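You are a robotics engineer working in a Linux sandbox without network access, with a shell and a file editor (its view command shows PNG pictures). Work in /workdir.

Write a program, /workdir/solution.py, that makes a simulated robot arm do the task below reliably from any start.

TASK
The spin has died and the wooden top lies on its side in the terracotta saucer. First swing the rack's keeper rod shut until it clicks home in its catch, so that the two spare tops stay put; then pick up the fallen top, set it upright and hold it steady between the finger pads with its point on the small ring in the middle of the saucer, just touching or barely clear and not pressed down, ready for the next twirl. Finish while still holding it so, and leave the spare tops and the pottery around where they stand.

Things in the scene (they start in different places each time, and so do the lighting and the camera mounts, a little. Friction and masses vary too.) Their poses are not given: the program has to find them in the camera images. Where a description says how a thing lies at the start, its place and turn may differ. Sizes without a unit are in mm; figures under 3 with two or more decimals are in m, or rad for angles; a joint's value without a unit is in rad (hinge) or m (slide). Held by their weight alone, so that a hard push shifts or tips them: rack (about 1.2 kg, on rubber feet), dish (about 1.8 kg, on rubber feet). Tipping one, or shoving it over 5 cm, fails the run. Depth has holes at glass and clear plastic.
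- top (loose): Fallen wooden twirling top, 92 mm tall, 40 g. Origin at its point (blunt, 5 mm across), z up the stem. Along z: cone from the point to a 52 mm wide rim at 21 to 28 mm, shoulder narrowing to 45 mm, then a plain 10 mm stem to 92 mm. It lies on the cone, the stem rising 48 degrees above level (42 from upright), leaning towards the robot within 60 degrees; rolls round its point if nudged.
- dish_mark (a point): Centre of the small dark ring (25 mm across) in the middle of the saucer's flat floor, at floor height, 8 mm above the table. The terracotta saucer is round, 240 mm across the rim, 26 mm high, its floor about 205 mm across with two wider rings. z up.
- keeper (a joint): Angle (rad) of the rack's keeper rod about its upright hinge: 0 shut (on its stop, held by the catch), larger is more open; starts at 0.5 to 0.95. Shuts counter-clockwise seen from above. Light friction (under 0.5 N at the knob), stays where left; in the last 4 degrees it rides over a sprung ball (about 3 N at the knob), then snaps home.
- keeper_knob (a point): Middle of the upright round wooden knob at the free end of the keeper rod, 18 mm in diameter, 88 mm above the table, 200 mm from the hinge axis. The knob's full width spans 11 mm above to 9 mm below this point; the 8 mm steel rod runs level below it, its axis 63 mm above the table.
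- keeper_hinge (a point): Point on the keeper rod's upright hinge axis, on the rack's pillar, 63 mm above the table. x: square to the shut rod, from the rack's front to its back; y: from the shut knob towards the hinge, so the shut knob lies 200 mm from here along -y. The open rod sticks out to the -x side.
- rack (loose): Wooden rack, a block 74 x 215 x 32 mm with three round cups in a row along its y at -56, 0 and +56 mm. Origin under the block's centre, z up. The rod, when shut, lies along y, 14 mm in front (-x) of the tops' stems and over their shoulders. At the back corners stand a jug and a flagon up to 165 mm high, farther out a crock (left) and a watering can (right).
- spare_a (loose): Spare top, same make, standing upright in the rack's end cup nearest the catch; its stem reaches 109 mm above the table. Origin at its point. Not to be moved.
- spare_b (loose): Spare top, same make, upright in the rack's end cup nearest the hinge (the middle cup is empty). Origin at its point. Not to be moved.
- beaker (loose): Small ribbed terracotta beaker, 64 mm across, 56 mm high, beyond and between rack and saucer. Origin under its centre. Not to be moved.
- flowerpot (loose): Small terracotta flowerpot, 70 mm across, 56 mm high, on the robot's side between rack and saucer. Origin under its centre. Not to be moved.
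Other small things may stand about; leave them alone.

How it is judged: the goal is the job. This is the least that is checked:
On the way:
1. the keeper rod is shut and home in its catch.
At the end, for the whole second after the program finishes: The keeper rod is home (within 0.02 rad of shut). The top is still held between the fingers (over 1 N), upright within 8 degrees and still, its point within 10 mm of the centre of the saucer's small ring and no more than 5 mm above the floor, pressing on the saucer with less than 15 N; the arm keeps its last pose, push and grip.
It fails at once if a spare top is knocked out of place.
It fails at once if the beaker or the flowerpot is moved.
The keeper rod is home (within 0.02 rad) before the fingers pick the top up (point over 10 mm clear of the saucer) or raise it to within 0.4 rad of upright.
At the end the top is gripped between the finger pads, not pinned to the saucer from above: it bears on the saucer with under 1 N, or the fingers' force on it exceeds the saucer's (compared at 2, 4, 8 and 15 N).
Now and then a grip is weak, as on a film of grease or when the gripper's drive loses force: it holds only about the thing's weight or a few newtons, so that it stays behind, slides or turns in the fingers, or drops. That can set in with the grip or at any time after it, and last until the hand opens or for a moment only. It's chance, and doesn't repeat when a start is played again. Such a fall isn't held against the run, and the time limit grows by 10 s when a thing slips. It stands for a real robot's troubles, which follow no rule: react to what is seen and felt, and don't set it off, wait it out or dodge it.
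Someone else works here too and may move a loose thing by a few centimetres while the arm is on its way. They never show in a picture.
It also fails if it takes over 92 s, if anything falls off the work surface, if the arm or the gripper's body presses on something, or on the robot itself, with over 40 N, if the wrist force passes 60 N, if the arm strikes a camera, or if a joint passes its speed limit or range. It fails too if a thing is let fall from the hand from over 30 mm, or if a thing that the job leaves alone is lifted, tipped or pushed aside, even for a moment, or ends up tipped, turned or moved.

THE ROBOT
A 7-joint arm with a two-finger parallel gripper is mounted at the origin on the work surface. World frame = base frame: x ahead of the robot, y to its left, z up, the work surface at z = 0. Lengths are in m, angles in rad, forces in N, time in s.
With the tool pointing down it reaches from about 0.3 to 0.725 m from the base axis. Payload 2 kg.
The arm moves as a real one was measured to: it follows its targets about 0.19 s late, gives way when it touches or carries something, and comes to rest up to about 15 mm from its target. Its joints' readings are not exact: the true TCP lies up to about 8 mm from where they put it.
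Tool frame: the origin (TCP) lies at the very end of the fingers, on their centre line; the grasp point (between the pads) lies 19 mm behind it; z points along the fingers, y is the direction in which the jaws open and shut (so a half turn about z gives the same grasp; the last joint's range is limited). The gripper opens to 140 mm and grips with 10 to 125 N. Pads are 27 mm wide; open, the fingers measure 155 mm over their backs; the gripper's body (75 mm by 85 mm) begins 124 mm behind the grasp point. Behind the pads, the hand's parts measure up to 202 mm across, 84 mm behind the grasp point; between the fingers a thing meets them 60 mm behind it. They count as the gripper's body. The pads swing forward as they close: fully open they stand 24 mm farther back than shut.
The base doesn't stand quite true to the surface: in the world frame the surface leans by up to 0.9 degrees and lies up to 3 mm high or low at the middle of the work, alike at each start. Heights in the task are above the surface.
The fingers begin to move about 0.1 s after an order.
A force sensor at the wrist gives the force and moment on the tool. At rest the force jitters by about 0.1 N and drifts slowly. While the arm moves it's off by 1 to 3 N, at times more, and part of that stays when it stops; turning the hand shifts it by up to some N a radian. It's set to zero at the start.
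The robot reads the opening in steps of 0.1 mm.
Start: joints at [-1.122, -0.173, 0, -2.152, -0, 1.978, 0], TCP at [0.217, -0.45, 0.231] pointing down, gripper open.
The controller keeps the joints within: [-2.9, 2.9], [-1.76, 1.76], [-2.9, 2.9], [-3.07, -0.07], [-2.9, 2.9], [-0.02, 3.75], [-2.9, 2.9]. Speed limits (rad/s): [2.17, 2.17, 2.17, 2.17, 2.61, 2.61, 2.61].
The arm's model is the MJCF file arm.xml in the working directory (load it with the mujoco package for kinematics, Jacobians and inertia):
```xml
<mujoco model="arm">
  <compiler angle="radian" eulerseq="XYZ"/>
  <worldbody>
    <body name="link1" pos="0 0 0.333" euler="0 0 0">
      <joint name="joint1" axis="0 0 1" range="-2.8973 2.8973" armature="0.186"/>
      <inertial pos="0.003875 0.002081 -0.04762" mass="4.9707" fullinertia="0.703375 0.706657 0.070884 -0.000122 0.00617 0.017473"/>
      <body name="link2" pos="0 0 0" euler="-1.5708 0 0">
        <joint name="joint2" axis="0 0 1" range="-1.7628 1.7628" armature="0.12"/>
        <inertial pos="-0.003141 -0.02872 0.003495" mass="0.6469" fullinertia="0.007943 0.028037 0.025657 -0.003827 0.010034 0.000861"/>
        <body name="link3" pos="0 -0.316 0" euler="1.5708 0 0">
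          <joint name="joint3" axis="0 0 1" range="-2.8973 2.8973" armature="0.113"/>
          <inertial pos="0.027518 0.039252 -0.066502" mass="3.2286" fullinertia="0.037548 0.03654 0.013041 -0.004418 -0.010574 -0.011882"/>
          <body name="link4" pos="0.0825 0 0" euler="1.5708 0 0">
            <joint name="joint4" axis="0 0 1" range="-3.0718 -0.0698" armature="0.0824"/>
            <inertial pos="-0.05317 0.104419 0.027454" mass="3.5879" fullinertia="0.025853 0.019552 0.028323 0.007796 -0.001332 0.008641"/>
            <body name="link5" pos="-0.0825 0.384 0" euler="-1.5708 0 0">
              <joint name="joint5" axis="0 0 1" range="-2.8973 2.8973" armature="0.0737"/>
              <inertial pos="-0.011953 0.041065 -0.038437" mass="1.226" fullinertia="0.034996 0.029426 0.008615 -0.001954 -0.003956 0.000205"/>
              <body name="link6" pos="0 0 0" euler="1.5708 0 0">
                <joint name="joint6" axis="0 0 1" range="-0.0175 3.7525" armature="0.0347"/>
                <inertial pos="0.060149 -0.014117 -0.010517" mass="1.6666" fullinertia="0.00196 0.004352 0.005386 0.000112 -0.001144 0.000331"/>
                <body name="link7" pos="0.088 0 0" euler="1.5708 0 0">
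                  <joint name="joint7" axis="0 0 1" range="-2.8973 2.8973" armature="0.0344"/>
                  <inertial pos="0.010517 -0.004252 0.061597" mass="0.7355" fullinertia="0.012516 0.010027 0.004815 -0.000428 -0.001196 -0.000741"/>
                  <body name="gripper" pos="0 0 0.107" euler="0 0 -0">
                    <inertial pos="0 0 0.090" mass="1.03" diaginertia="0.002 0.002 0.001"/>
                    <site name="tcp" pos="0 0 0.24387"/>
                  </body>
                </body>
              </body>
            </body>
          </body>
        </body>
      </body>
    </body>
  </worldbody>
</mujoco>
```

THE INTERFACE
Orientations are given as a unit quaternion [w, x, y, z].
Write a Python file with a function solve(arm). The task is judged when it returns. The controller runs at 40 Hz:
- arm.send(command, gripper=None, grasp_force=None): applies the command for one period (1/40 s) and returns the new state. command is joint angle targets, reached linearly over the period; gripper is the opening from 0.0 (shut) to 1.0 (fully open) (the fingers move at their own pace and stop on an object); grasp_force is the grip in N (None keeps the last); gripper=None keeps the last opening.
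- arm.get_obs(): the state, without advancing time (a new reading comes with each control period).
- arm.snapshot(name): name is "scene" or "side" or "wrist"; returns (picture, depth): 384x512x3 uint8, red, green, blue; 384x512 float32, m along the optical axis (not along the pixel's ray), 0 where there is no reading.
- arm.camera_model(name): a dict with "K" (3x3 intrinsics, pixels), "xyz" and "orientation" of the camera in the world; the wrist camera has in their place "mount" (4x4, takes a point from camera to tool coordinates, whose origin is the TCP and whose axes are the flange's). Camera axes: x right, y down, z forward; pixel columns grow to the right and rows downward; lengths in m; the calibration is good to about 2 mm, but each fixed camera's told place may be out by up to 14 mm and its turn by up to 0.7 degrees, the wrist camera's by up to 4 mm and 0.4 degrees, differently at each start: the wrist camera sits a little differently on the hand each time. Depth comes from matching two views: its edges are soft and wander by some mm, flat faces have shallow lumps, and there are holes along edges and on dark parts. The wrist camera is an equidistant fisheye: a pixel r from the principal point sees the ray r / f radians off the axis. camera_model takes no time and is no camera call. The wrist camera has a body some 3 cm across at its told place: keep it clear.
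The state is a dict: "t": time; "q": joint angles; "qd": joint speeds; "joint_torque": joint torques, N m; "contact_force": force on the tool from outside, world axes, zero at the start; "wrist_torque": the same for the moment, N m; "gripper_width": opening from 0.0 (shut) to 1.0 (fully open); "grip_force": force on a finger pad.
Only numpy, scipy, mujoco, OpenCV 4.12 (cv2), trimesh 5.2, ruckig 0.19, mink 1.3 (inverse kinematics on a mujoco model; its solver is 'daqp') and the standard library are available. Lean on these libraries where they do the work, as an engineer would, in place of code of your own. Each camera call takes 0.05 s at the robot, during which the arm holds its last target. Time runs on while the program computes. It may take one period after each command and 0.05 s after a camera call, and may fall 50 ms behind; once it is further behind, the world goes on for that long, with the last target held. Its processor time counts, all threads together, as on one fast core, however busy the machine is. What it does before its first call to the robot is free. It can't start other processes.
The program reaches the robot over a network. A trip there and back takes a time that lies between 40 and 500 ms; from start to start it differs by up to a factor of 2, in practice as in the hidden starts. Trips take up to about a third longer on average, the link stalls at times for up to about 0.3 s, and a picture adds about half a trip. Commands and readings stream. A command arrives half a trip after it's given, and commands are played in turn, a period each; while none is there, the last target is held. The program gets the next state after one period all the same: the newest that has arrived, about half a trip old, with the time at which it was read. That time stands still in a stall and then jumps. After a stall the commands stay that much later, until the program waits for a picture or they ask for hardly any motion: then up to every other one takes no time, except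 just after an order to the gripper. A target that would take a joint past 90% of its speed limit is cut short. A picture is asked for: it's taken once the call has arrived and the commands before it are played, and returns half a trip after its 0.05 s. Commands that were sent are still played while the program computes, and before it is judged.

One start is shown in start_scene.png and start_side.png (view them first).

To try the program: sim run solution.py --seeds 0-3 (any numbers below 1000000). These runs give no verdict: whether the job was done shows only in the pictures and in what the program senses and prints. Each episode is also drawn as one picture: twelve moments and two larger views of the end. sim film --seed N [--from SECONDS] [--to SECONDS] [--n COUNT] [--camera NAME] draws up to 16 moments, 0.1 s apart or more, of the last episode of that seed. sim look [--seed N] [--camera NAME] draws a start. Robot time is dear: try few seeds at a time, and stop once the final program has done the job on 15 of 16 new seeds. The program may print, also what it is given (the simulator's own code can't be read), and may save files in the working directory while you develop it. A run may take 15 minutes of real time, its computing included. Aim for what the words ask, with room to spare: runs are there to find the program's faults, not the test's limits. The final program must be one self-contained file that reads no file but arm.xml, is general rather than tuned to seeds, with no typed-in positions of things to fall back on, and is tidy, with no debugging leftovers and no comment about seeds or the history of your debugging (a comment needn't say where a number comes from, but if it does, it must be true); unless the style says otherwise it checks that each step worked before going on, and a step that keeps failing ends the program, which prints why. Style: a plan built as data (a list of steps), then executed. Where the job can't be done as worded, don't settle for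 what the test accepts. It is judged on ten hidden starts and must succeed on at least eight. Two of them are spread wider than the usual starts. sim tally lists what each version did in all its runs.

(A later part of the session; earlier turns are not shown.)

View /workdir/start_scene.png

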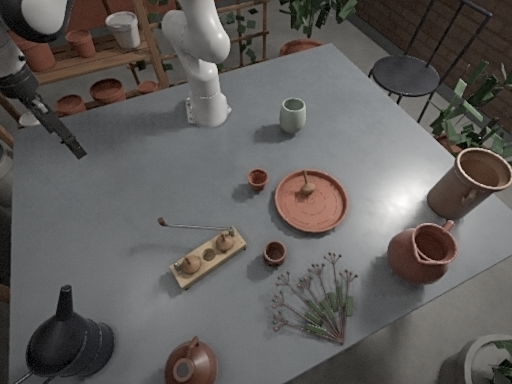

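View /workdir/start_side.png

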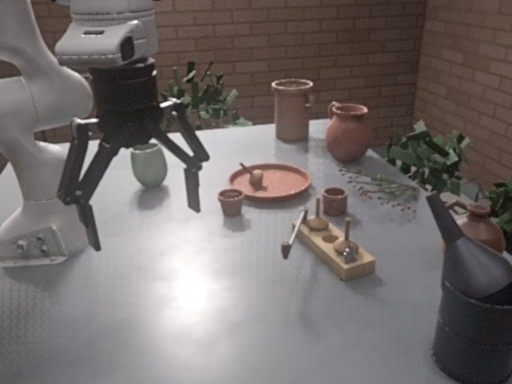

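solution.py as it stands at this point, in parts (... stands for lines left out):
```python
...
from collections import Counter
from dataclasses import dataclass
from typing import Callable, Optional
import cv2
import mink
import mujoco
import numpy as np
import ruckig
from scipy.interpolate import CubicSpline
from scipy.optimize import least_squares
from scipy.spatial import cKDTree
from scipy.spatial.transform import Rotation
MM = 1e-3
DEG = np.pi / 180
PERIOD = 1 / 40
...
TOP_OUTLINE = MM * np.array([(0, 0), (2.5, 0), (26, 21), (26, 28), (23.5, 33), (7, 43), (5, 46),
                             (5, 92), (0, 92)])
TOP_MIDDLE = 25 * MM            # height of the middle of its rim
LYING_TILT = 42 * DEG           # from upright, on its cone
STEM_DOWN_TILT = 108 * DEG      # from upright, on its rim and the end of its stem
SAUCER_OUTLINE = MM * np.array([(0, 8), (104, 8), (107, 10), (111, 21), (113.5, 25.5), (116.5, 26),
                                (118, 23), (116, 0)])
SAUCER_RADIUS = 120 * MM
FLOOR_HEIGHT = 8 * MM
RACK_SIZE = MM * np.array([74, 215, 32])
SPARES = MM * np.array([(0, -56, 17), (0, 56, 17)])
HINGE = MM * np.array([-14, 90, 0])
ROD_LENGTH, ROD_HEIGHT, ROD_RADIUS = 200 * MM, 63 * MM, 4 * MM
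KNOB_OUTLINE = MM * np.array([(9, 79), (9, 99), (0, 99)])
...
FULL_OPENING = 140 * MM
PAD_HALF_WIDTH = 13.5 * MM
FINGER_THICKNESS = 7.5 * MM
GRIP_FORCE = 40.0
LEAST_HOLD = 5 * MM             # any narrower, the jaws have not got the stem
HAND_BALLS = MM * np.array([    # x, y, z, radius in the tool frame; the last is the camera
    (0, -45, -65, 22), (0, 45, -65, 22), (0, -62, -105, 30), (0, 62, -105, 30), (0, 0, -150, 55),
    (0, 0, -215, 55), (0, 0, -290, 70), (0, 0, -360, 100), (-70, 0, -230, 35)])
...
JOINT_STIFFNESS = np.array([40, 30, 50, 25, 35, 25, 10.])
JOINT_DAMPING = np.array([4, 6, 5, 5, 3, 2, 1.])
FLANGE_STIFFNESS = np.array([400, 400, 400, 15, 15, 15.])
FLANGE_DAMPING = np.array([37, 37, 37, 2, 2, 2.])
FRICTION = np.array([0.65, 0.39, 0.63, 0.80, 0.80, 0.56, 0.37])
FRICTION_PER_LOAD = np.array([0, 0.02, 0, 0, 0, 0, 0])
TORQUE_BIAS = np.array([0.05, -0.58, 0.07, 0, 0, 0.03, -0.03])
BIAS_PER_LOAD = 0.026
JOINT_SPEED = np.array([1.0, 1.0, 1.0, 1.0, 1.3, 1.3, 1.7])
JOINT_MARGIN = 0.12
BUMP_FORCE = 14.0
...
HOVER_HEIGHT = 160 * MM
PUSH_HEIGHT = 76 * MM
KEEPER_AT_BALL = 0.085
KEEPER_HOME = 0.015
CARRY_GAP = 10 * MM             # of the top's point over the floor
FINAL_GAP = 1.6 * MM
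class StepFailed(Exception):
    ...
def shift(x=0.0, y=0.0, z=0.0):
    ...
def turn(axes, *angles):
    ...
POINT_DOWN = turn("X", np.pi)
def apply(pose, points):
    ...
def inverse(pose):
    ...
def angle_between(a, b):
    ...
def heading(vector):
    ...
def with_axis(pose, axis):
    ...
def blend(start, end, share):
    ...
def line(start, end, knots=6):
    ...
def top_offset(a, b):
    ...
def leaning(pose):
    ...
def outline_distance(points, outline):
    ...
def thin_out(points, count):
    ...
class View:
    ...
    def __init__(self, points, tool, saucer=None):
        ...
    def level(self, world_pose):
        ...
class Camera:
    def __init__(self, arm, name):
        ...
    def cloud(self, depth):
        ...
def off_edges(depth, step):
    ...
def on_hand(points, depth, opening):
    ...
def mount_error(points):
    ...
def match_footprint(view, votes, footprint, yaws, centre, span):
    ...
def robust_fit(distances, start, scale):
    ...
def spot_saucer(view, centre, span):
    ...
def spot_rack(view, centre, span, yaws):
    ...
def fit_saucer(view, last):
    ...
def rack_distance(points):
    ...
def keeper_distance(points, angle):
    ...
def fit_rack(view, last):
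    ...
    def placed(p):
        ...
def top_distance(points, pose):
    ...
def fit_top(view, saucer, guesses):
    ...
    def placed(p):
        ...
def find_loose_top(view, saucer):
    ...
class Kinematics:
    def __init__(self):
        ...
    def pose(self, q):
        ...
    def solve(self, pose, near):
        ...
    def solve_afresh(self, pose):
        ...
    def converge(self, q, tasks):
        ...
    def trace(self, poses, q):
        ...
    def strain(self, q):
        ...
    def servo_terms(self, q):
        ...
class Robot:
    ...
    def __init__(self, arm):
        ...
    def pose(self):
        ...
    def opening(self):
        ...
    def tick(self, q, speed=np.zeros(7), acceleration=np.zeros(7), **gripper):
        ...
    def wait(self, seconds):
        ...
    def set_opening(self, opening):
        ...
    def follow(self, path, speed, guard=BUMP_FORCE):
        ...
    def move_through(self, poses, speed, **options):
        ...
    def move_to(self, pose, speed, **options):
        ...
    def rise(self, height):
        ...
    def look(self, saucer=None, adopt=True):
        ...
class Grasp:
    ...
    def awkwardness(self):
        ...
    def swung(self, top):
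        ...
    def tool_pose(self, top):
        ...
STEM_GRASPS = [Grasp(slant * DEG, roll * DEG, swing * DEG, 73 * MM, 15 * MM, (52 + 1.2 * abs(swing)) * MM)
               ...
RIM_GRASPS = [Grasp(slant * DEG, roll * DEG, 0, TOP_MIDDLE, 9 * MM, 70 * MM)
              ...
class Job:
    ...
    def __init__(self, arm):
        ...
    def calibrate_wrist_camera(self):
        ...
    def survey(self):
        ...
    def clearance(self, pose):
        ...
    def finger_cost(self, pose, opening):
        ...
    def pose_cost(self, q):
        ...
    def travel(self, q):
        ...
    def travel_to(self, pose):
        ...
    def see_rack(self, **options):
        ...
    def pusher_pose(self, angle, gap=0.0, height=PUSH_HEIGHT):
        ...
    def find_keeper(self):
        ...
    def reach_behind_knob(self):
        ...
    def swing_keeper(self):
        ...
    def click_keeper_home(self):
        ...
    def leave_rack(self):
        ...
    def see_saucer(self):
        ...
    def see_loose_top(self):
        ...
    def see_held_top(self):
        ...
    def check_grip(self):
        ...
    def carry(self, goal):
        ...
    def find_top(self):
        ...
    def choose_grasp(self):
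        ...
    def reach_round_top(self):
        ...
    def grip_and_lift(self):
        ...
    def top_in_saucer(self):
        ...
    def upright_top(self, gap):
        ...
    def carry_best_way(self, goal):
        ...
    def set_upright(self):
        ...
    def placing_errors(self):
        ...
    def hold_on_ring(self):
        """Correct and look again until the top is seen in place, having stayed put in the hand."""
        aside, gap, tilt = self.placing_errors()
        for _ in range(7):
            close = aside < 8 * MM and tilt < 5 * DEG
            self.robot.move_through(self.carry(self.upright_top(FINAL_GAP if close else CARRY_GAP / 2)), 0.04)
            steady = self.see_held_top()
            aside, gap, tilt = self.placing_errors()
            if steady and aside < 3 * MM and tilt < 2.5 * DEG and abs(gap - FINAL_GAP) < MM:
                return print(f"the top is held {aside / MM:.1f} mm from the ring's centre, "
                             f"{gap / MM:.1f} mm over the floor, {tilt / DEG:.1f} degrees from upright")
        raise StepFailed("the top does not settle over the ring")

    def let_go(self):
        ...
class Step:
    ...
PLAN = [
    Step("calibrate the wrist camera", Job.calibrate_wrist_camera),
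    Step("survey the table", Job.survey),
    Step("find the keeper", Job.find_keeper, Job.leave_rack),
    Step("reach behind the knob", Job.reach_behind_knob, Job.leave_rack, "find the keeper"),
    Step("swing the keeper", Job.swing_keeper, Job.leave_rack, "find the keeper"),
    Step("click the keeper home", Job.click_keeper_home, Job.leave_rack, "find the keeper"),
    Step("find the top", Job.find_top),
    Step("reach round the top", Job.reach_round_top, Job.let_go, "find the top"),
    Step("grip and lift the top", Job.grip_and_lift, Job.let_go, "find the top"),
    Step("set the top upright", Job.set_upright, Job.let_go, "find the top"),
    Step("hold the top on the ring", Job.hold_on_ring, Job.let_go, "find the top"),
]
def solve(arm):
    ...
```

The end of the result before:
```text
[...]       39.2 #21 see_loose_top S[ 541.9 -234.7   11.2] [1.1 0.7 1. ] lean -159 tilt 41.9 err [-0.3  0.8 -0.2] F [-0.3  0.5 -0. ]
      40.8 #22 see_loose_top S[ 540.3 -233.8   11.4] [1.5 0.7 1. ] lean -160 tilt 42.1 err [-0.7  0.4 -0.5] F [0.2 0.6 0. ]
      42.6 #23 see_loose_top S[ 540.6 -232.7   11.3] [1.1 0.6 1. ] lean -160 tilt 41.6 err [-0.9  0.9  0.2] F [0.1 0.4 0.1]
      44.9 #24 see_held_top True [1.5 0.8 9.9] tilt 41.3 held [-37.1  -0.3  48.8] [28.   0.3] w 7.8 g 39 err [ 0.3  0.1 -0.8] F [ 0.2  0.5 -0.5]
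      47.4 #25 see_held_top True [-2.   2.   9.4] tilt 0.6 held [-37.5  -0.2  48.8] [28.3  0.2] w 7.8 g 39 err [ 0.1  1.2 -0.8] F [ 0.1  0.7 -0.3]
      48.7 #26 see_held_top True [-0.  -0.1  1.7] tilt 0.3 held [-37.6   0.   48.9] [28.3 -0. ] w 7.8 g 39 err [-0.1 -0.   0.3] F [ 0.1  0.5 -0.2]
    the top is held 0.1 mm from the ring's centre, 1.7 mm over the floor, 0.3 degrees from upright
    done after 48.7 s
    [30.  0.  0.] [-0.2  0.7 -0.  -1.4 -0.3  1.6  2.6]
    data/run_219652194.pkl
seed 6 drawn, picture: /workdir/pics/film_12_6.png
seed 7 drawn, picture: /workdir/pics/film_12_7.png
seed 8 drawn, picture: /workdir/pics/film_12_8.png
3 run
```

```bash
cd /workdir; python - <<'E'
s=open('solution.py').read()
a='''            close = aside < 8 * MM'''
s=s.replace(a,'''            if gap < 0.3 * MM:      # what held the arm back was the floor, not its own friction
                self.robot.trim = np.zeros(7)
'''+a)
open('solution.py','w').write(s)
E
cat > drop.py <<'E'
_up=Job.set_upright
def bad(self):
    if not getattr(self,'dropped',0):
        self.dropped=1; print('DROP')
        g=self.upright_top(.02); p=g[:3,3].copy(); g=with_axis(g,[.3,.1,1]); g[:3,3]=p+[0.02,0.02,0]
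        self.carry_best_way(g)
        self.robot.set_opening(.08); self.robot.wait(.8); self.robot.set_opening(0); self.robot.wait(.4)
    _up(self)
PLAN[-2].run=bad
E
cat > down.py <<'E'
_ft=Job.find_top
def bad(self):
    _ft(self)
    if not getattr(self,'dropped',0):
        self.dropped=1; print('PUSH STEM DOWN'); r=self.robot; r.set_opening(0)
        p=apply(self.top,np.array([0,0,.092])); d=self.top[:3,2]*[1,1,0]; d/=np.linalg.norm(d)
        yaw=heading(d)+np.pi/2
        if np.cos(yaw)<0: yaw+=np.pi
        R=turn('Z',yaw)@POINT_DOWN
        self.travel_to(shift(*(p+[0,0,.04]))@R)
        r.move_through([shift(*(p+d*a+[0,0,-b]))@R for a,b in((0,-.02),(0,0),(.008,.015),(.018,.03),(.024,.042),(.026,.052))],.05)
        r.wait(.5); r.rise(.16); _ft(self)
PLAN[6].run=bad
E
cat solution.py tail.py drop.py > dev.py; sim run dev.py --seeds 9-10 | cut -c1-170;cat solution.py tail.py down.py > dev2.py; sim run dev2.py --seeds 11-12 | cut -c1-170
```

```text
seed 9: ran (39.75 s, 0.94 s of it while the program computed)
  peaks (forces smoothed over 0.04 s; joint_speed as a share of its limit): {'wrist_N': 3.24, 'joint_speed': 0.65}
  printed:
      2.1 #2 see_rack [ 586.  -192.3    4.5] yaw 7.3 k 0.830 err [ 0.3  1.1 -0.1] F [-0.2 -0.1 -0.1]
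      3.5 #3 see_rack [ 586.1 -191.     5.2] yaw 7.1 k 0.833 err [-0.1  0.6 -0. ] F [-0.2 -0.3 -0.2]
      5.0 #4 see_rack [ 585.8 -190.     4.9] yaw 7.1 k 0.833 err [-0.3  0.7  0.3] F [-0.1 -0.3  0.1]
      8.3 #5 see_rack [ 584.9 -191.6    3.4] yaw 7.5 k 0.087 err [-0.9 -0.4  0.6] F [-0.5 -0.5 -0. ]
      10.0 #6 see_rack [ 584.4 -191.9    3.3] yaw 7.2 k -0.007 err [-0.2  1.6  1.6] F [-1.6 -0.1  1. ]
      12.4 #7 see_rack [ 584.3 -192.8    3.6] yaw 7.1 k -0.010 err [-0.5  0.2  0.3] F [ 0.  -0.3 -0.2]
      14.6 #8 see_loose_top S[542.4 214.3  11.9] [50.1 14.4  0.4] lean 166 tilt 41.5 err [-0.5 -1.2  0.5] F [ 0.  -0.2 -0.1]
      17.7 #9 see_loose_top S[542.  216.8  12.8] [49.8 14.9  0.7] lean 167 tilt 41.8 err [-0.9 -0.5  0.2] F [-0.4 -0.4  0.2]
      19.4 #10 see_loose_top S[540.8 217.3  12.3] [49.6 14.8  0.7] lean 167 tilt 41.5 err [-0.9 -0.7  0.4] F [-0.4 -0.3  0.1]
      21.7 #11 see_held_top False [47.8 13.9  6.2] tilt 39.5 held [-33.5   0.1  51.9] [26.6 -0.3] w 7.3 g 42 err [-0.  -0.2 -1. ] F [-0.4 -0.2 -0.8]
    DROP
    26.4 s, could not set the top upright: the top is not between the fingers
      29.4 #13 see_loose_top S[543.8 214.   12.7] [20.3 24.7  0.6] lean 111 tilt 41.6 err [-0.8  0.2  0.5] F [-0.4 -0.1 -0.2]
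      31.1 #14 see_loose_top S[543.2 216.6  12.6] [21.1 24.7  0.7] lean 111 tilt 41.7 err [-0.5  0.3  0.2] F [-0.6 -0.1 -0. ]
      32.9 #15 see_loose_top S[542.2 217.1  12.2] [20.8 24.7  0.7] lean 111 tilt 41.5 err [-0.3 -0.2  0.8] F [-0.6 -0.  -0. ]
      35.1 #16 see_held_top False [20.7 26.2  6. ] tilt 39.5 held [-33.1   0.   52.5] [26.7 -0.3] w 7.3 g 42 err [-0.1 -0.2 -0.9] F [-0.4  0.  -0.9]
      36.9 #17 see_held_top True [ 1.   3.9 12.4] tilt 0.4 held [-33.2  -0.1  52.5] [26.7  0.3] w 7.3 g 42 err [ 0.1 -1.9 -0.5] F [-0.3 -0.  -0.6]
      38.4 #18 see_held_top True [0.4 0.1 1.6] tilt 0.4 held [-33.2   0.1  52.4] [26.8 -0.2] w 7.3 g 42 err [ 0.   0.1 -0.1] F [-0.5 -0.1 -0.3]
    the top is held 0.4 mm from the ring's centre, 1.6 mm over the floor, 0.4 degrees from upright
    done after 38.4 s
    [30.  0.  0.] [ 0.1  0.3  0.1 -2.   0.5  2.1 -2.1]
    data/run_219835532.pkl
seed 10: ran (42.58 s, 0.93 s of it while the program computed)
  peaks (forces smoothed over 0.04 s; joint_speed as a share of its limit): {'wrist_N': 3.42, 'joint_speed': 0.65}
  printed:
      3.0 #2 see_rack [620.6 188.    0.9] yaw -8.7 k 0.905 err [-1.1  0.5 -0.2] F [ 0.2 -0.   0.1]
      4.3 #3 see_rack [620.  190.1   1.4] yaw -8.5 k 0.909 err [-0.9 -0.4 -0. ] F [0.2 0.1 0.1]
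      5.9 #4 see_rack [619.7 191.1   1. ] yaw -8.5 k 0.908 err [-0.7 -1.1  0.3] F [-0.1  0.2  0.2]
      9.4 #5 see_rack [618.4 187.1  -0.5] yaw -8.4 k 0.089 err [-1.5 -1.   0.2] F [-0.3 -0.3  0.1]
      11.1 #6 see_rack [617.9 186.7  -0.6] yaw -8.8 k -0.008 err [0.6 0.8 1.6] F [-1.7  0.1  1.4]
      13.5 #7 see_rack [618.6 186.4  -0.4] yaw -8.6 k -0.004 err [-0.7 -0.1  0.1] F [ 0.2 -0.1 -0.1]
      15.4 #8 see_loose_top S[ 543.6 -203.     9.4] [ 35.7 -12.8   1.2] lean 129 tilt 42.1 err [-0.2  0.6  0.1] F [ 0.3 -0.  -0.1]
      19.0 #9 see_loose_top S[ 546.  -199.9   10.2] [ 36.4 -12.8   1.1] lean 130 tilt 42.1 err [-0.6  0.6  0. ] F [ 0.1 -0.5  0. ]
      20.8 #10 see_loose_top S[ 545.7 -199.5    9.8] [ 36.2 -12.2   0.9] lean 131 tilt 41.5 err [-0.7  0.6  0.3] F [ 0.2 -0.2 -0.1]
      23.0 #11 see_held_top True [ 36.3 -12.4   9.8] tilt 41.4 held [-36.2   0.6  49.1] [28.1 -0.6] w 7.8 g 39 err [-0.1 -0.2 -0.9] F [ 0.3 -0.3 -0.6]
    DROP
    27.6 s, could not set the top upright: the top is not between the fingers
      30.8 #13 see_loose_top S[ 546.  -203.5    9.8] [23.  16.4  1.1] lean -129 tilt 41.9 err [0.3 0.9 0.2] F [ 0.2 -0.2  0.1]
      33.9 #14 see_loose_top S[ 542.3 -203.2    8.6] [22.8 16.3  1. ] lean -129 tilt 42.1 err [-0.8  0.1  0.1] F [0.2 0.1 0.1]
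      35.7 #15 see_loose_top S[ 542.6 -202.3    8.6] [22.8 16.4  1. ] lean -129 tilt 41.7 err [-0.8  0.4  0.4] F [ 0.  -0.2  0.3]
      38.0 #16 see_held_top True [22.  17.4 10. ] tilt 41.5 held [-37.3   0.8  48.9] [28.1 -0.3] w 7.8 g 39 err [ 0.1  0.3 -0.8] F [-0.  -0.1 -0.6]
      39.9 #17 see_held_top True [-2.7  0.3  8.4] tilt 0.5 held [-37.4   0.8  49. ] [28.1 -0.8] w 7.8 g 39 err [-0.4  1.3 -0.9] F [-0.2 -0.3 -0.7]
      41.2 #18 see_held_top True [ 0.2 -0.6  1.8] tilt 0.4 held [-37.5   0.5  49. ] [28.1 -0.4] w 7.8 g 39 err [-0.  -0.3  0.4] F [-0.2 -0.1 -0.2]
    the top is held 0.7 mm from the ring's centre, 1.8 mm over the floor, 0.4 degrees from upright
    done after 41.2 s
    [30.  0.  0.] [-0.1  0.5 -0.1 -1.8 -0.4  1.9  2.3]
    data/run_219830044.pkl
seed 9 drawn, picture: /workdir/pics/film_14_9.png
seed 10 drawn, picture: /workdir/pics/film_14_10.png
2 run
seed 11: ran (43.37 s, 0.62 s of it while the program computed)
  peaks (forces smoothed over 0.04 s; joint_speed as a share of its limit): {'wrist_N': 4.58, 'joint_speed': 0.65}
  printed:
      3.0 #2 see_rack [585.2 201.9   2.7] yaw -11.7 k 0.748 err [-1.1  0.3 -0.1] F [-0.1 -0.1  0.2]
      4.1 #3 see_rack [584.2 203.9   3.1] yaw -11.6 k 0.748 err [-0.9 -0.3 -0.1] F [-0.1 -0.2  0.3]
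      5.8 #4 see_rack [583.3 204.8   2.9] yaw -11.9 k 0.746 err [-0.9 -0.7  0.3] F [-0.1 -0.   0.1]
      8.8 #5 see_rack [582.7 202.    0.6] yaw -11.4 k 0.092 err [-1.6 -1.1  0.1] F [-0.7 -0.2  0.1]
      10.6 #6 see_rack [582.1 201.7   0.3] yaw -12.1 k -0.010 err [-0.1  0.2  2.1] F [-2.4 -0.   2.5]
      12.9 #7 see_rack [583.2 201.2   0.7] yaw -12.2 k -0.013 err [-0.6 -0.1 -0. ] F [-0.1  0.  -0.2]
      15.0 #8 see_loose_top S[ 512.8 -309.3   10. ] [ 55.4 -17.1   0.8] lean -142 tilt 41.9 err [-0.4  0.4 -0.1] F [-0.   0.1  0.2]
    PUSH STEM DOWN
      22.9 #9 see_loose_top S[ 513.7 -308.4    9.8] [ 53.2 -18.8  32.9] lean -142 tilt 108.2 err [0.4 0.8 0.2] F [ 0.  -0.2  0.1]
      24.7 #10 see_loose_top S[ 510.2 -308.7    8.1] [ 52.8 -17.8  31.9] lean -141 tilt 107.1 err [-0.5  0.2 -0.3] F [-0.5  0.   0.2]
      26.5 #11 see_loose_top S[ 510.7 -307.9    8.4] [ 52.8 -17.3  32.4] lean -141 tilt 107.5 err [-0.6  0.7  0.5] F [-0.5 -0.2  0.2]
    28.3 s, could not grip and lift the top: the top lay stem down, and is first put back on its cone
      33.3 #12 see_loose_top S[ 512.7 -309.8   10.1] [0.7 3.9 0.8] lean -142 tilt 41.9 err [-0.8  0.6  0.3] F [-0.3  0.  -0.1]
      34.7 #13 see_loose_top S[ 511.4 -309.2    9.3] [1.  4.  0.8] lean -142 tilt 41.9 err [-0.4  0.3 -0.4] F [-0.4  0.2  0.1]
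      36.5 #14 see_loose_top S[ 511.4 -307.7    9.4] [0.8 3.7 0.8] lean -143 tilt 41.4 err [-0.6  0.8  0.4] F [-0.3 -0.1  0.2]
      38.8 #15 see_held_top True [1.1 4.1 9.7] tilt 41.4 held [-37.1  -0.1  48.8] [28.2 -0. ] w 7.8 g 39 err [ 0.2  0.2 -0.9] F [-0.4 -0.  -0.4]
      40.7 #16 see_held_top True [-2.4  1.7  8.2] tilt 0.5 held [-37.1  -0.6  48.8] [28.1  0.6] w 7.8 g 39 err [-0.1  1.7 -1.1] F [-0.2  0.3 -0.2]
      42.0 #17 see_held_top True [-0.1 -1.7  1.8] tilt 0.5 held [-37.   -0.3  48.9] [28.1  0. ] w 7.8 g 39 err [ 0.1 -0.9  0.5] F [-0.3 -0.  -0.2]
    the top is held 1.7 mm from the ring's centre, 1.8 mm over the floor, 0.5 degrees from upright
    done after 42.0 s
    [30.  0.  0.] [-0.3  0.5 -0.1 -1.6 -0.4  1.9  2.4]
    data/run_219934390.pkl
seed 12: ran (45.95 s, 0.53 s of it while the program computed)
  peaks (forces smoothed over 0.04 s; joint_speed as a share of its limit): {'wrist_N': 4.78, 'joint_speed': 0.65}
  printed:
      2.5 #2 see_rack [ 562.7 -230.5    6.5] yaw -8.0 k 0.583 err [ 0.   1.1 -0.1] F [-0.3 -0.1  0.2]
      3.6 #3 see_rack [ 562.7 -230.1    6. ] yaw -8.0 k 0.584 err [-0.2  0.8  0.1] F [-0.2  0.2  0.1]
      5.3 #4 see_rack [ 562.6 -228.8    5.9] yaw -7.9 k 0.584 err [-0.3  0.7  0.3] F [-0.2  0.2  0.3]
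      8.0 #5 see_rack [ 562.  -229.8    5.2] yaw -7.4 k 0.092 err [-1.   0.   0.5] F [-0.6 -0.1  0.3]
      9.8 #6 see_rack [ 561.6 -230.1    5.1] yaw -8.1 k -0.008 err [0.  1.3 1.4] F [-1.8  0.5  1.3]
      12.2 #7 see_rack [ 561.2 -230.8    5.5] yaw -8.3 k -0.010 err [-0.4  0.3  0.2] F [-0.2  0.1  0.1]
      14.6 #8 see_loose_top S[589.3 222.3  13.7] [-4.4 -2.2  0.5] lean 158 tilt 41.2 err [-0.2 -1.   0.1] F [-0.2 -0.  -0. ]
    PUSH STEM DOWN
      22.9 #9 see_loose_top S[591.2 223.5  14. ] [-8.2 -0.2 32.8] lean 157 tilt 108.1 err [ 0.2 -0.8  0.1] F [-0.1 -0.   0.3]
      24.8 #10 see_loose_top S[584.8 230.2  14.2] [-7.4 -0.8 32. ] lean 158 tilt 107.4 err [-0.7 -0.3  0.4] F [0.1 0.3 0.4]
      26.7 #11 see_loose_top S[584.3 229.8  13.5] [-7.3 -0.9 32.2] lean 158 tilt 107.4 err [-0.4 -0.6  0.6] F [-0.1  0.1  0.4]
    28.4 s, could not grip and lift the top: the top lay stem down, and is first put back on its cone
      34.4 #12 see_loose_top S[590.2 225.2  14.7] [1.3 3.7 0.6] lean 158 tilt 41.8 err [-0.6 -0.1  0.7] F [-0.3  0.2  0.2]
      36.0 #13 see_loose_top S[587.7 228.1  15.1] [1.2 3.8 0.5] lean 159 tilt 41.6 err [-0.9 -0.5  0.4] F [-0.1  0.1  0.3]
      37.8 #14 see_loose_top S[587.  228.2  14.3] [1.5 3.9 0.5] lean 159 tilt 41.3 err [-0.8 -0.6  0.5] F [-0.2  0.1  0.4]
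      40.1 #15 see_held_top True [1.3 3.4 9.3] tilt 41.4 held [-36.3   0.6  49.6] [28.5 -0.2] w 7.5 g 39 err [-0.  -0.2 -1. ] F [-0.1  0.2 -0.5]
      43.0 #16 see_held_top True [-2.3  4.9 13. ] tilt 0.8 held [-36.5   0.7  49.7] [28.4 -0.5] w 7.5 g 39 err [ 0.3 -1.  -0.7] F [-0.1  0.2 -0.3]
      44.5 #17 see_held_top True [0.1 0.9 2.1] tilt 0.2 held [-36.6   0.7  49.6] [28.5 -0.1] w 7.5 g 39 err [-0.2  0.7  0.4] F [-0.2  0.1 -0.2]
    the top is held 1.0 mm from the ring's centre, 2.1 mm over the floor, 0.2 degrees from upright
    done after 44.5 s
    [30.  0.  0.] [ 0.2  0.9  0.1 -1.1  0.2  1.5 -2.6]
    data/run_219943133.pkl
seed 11 drawn, picture: /workdir/pics/film_16_11.png
seed 12 drawn, picture: /workdir/pics/film_16_12.png
2 run
```

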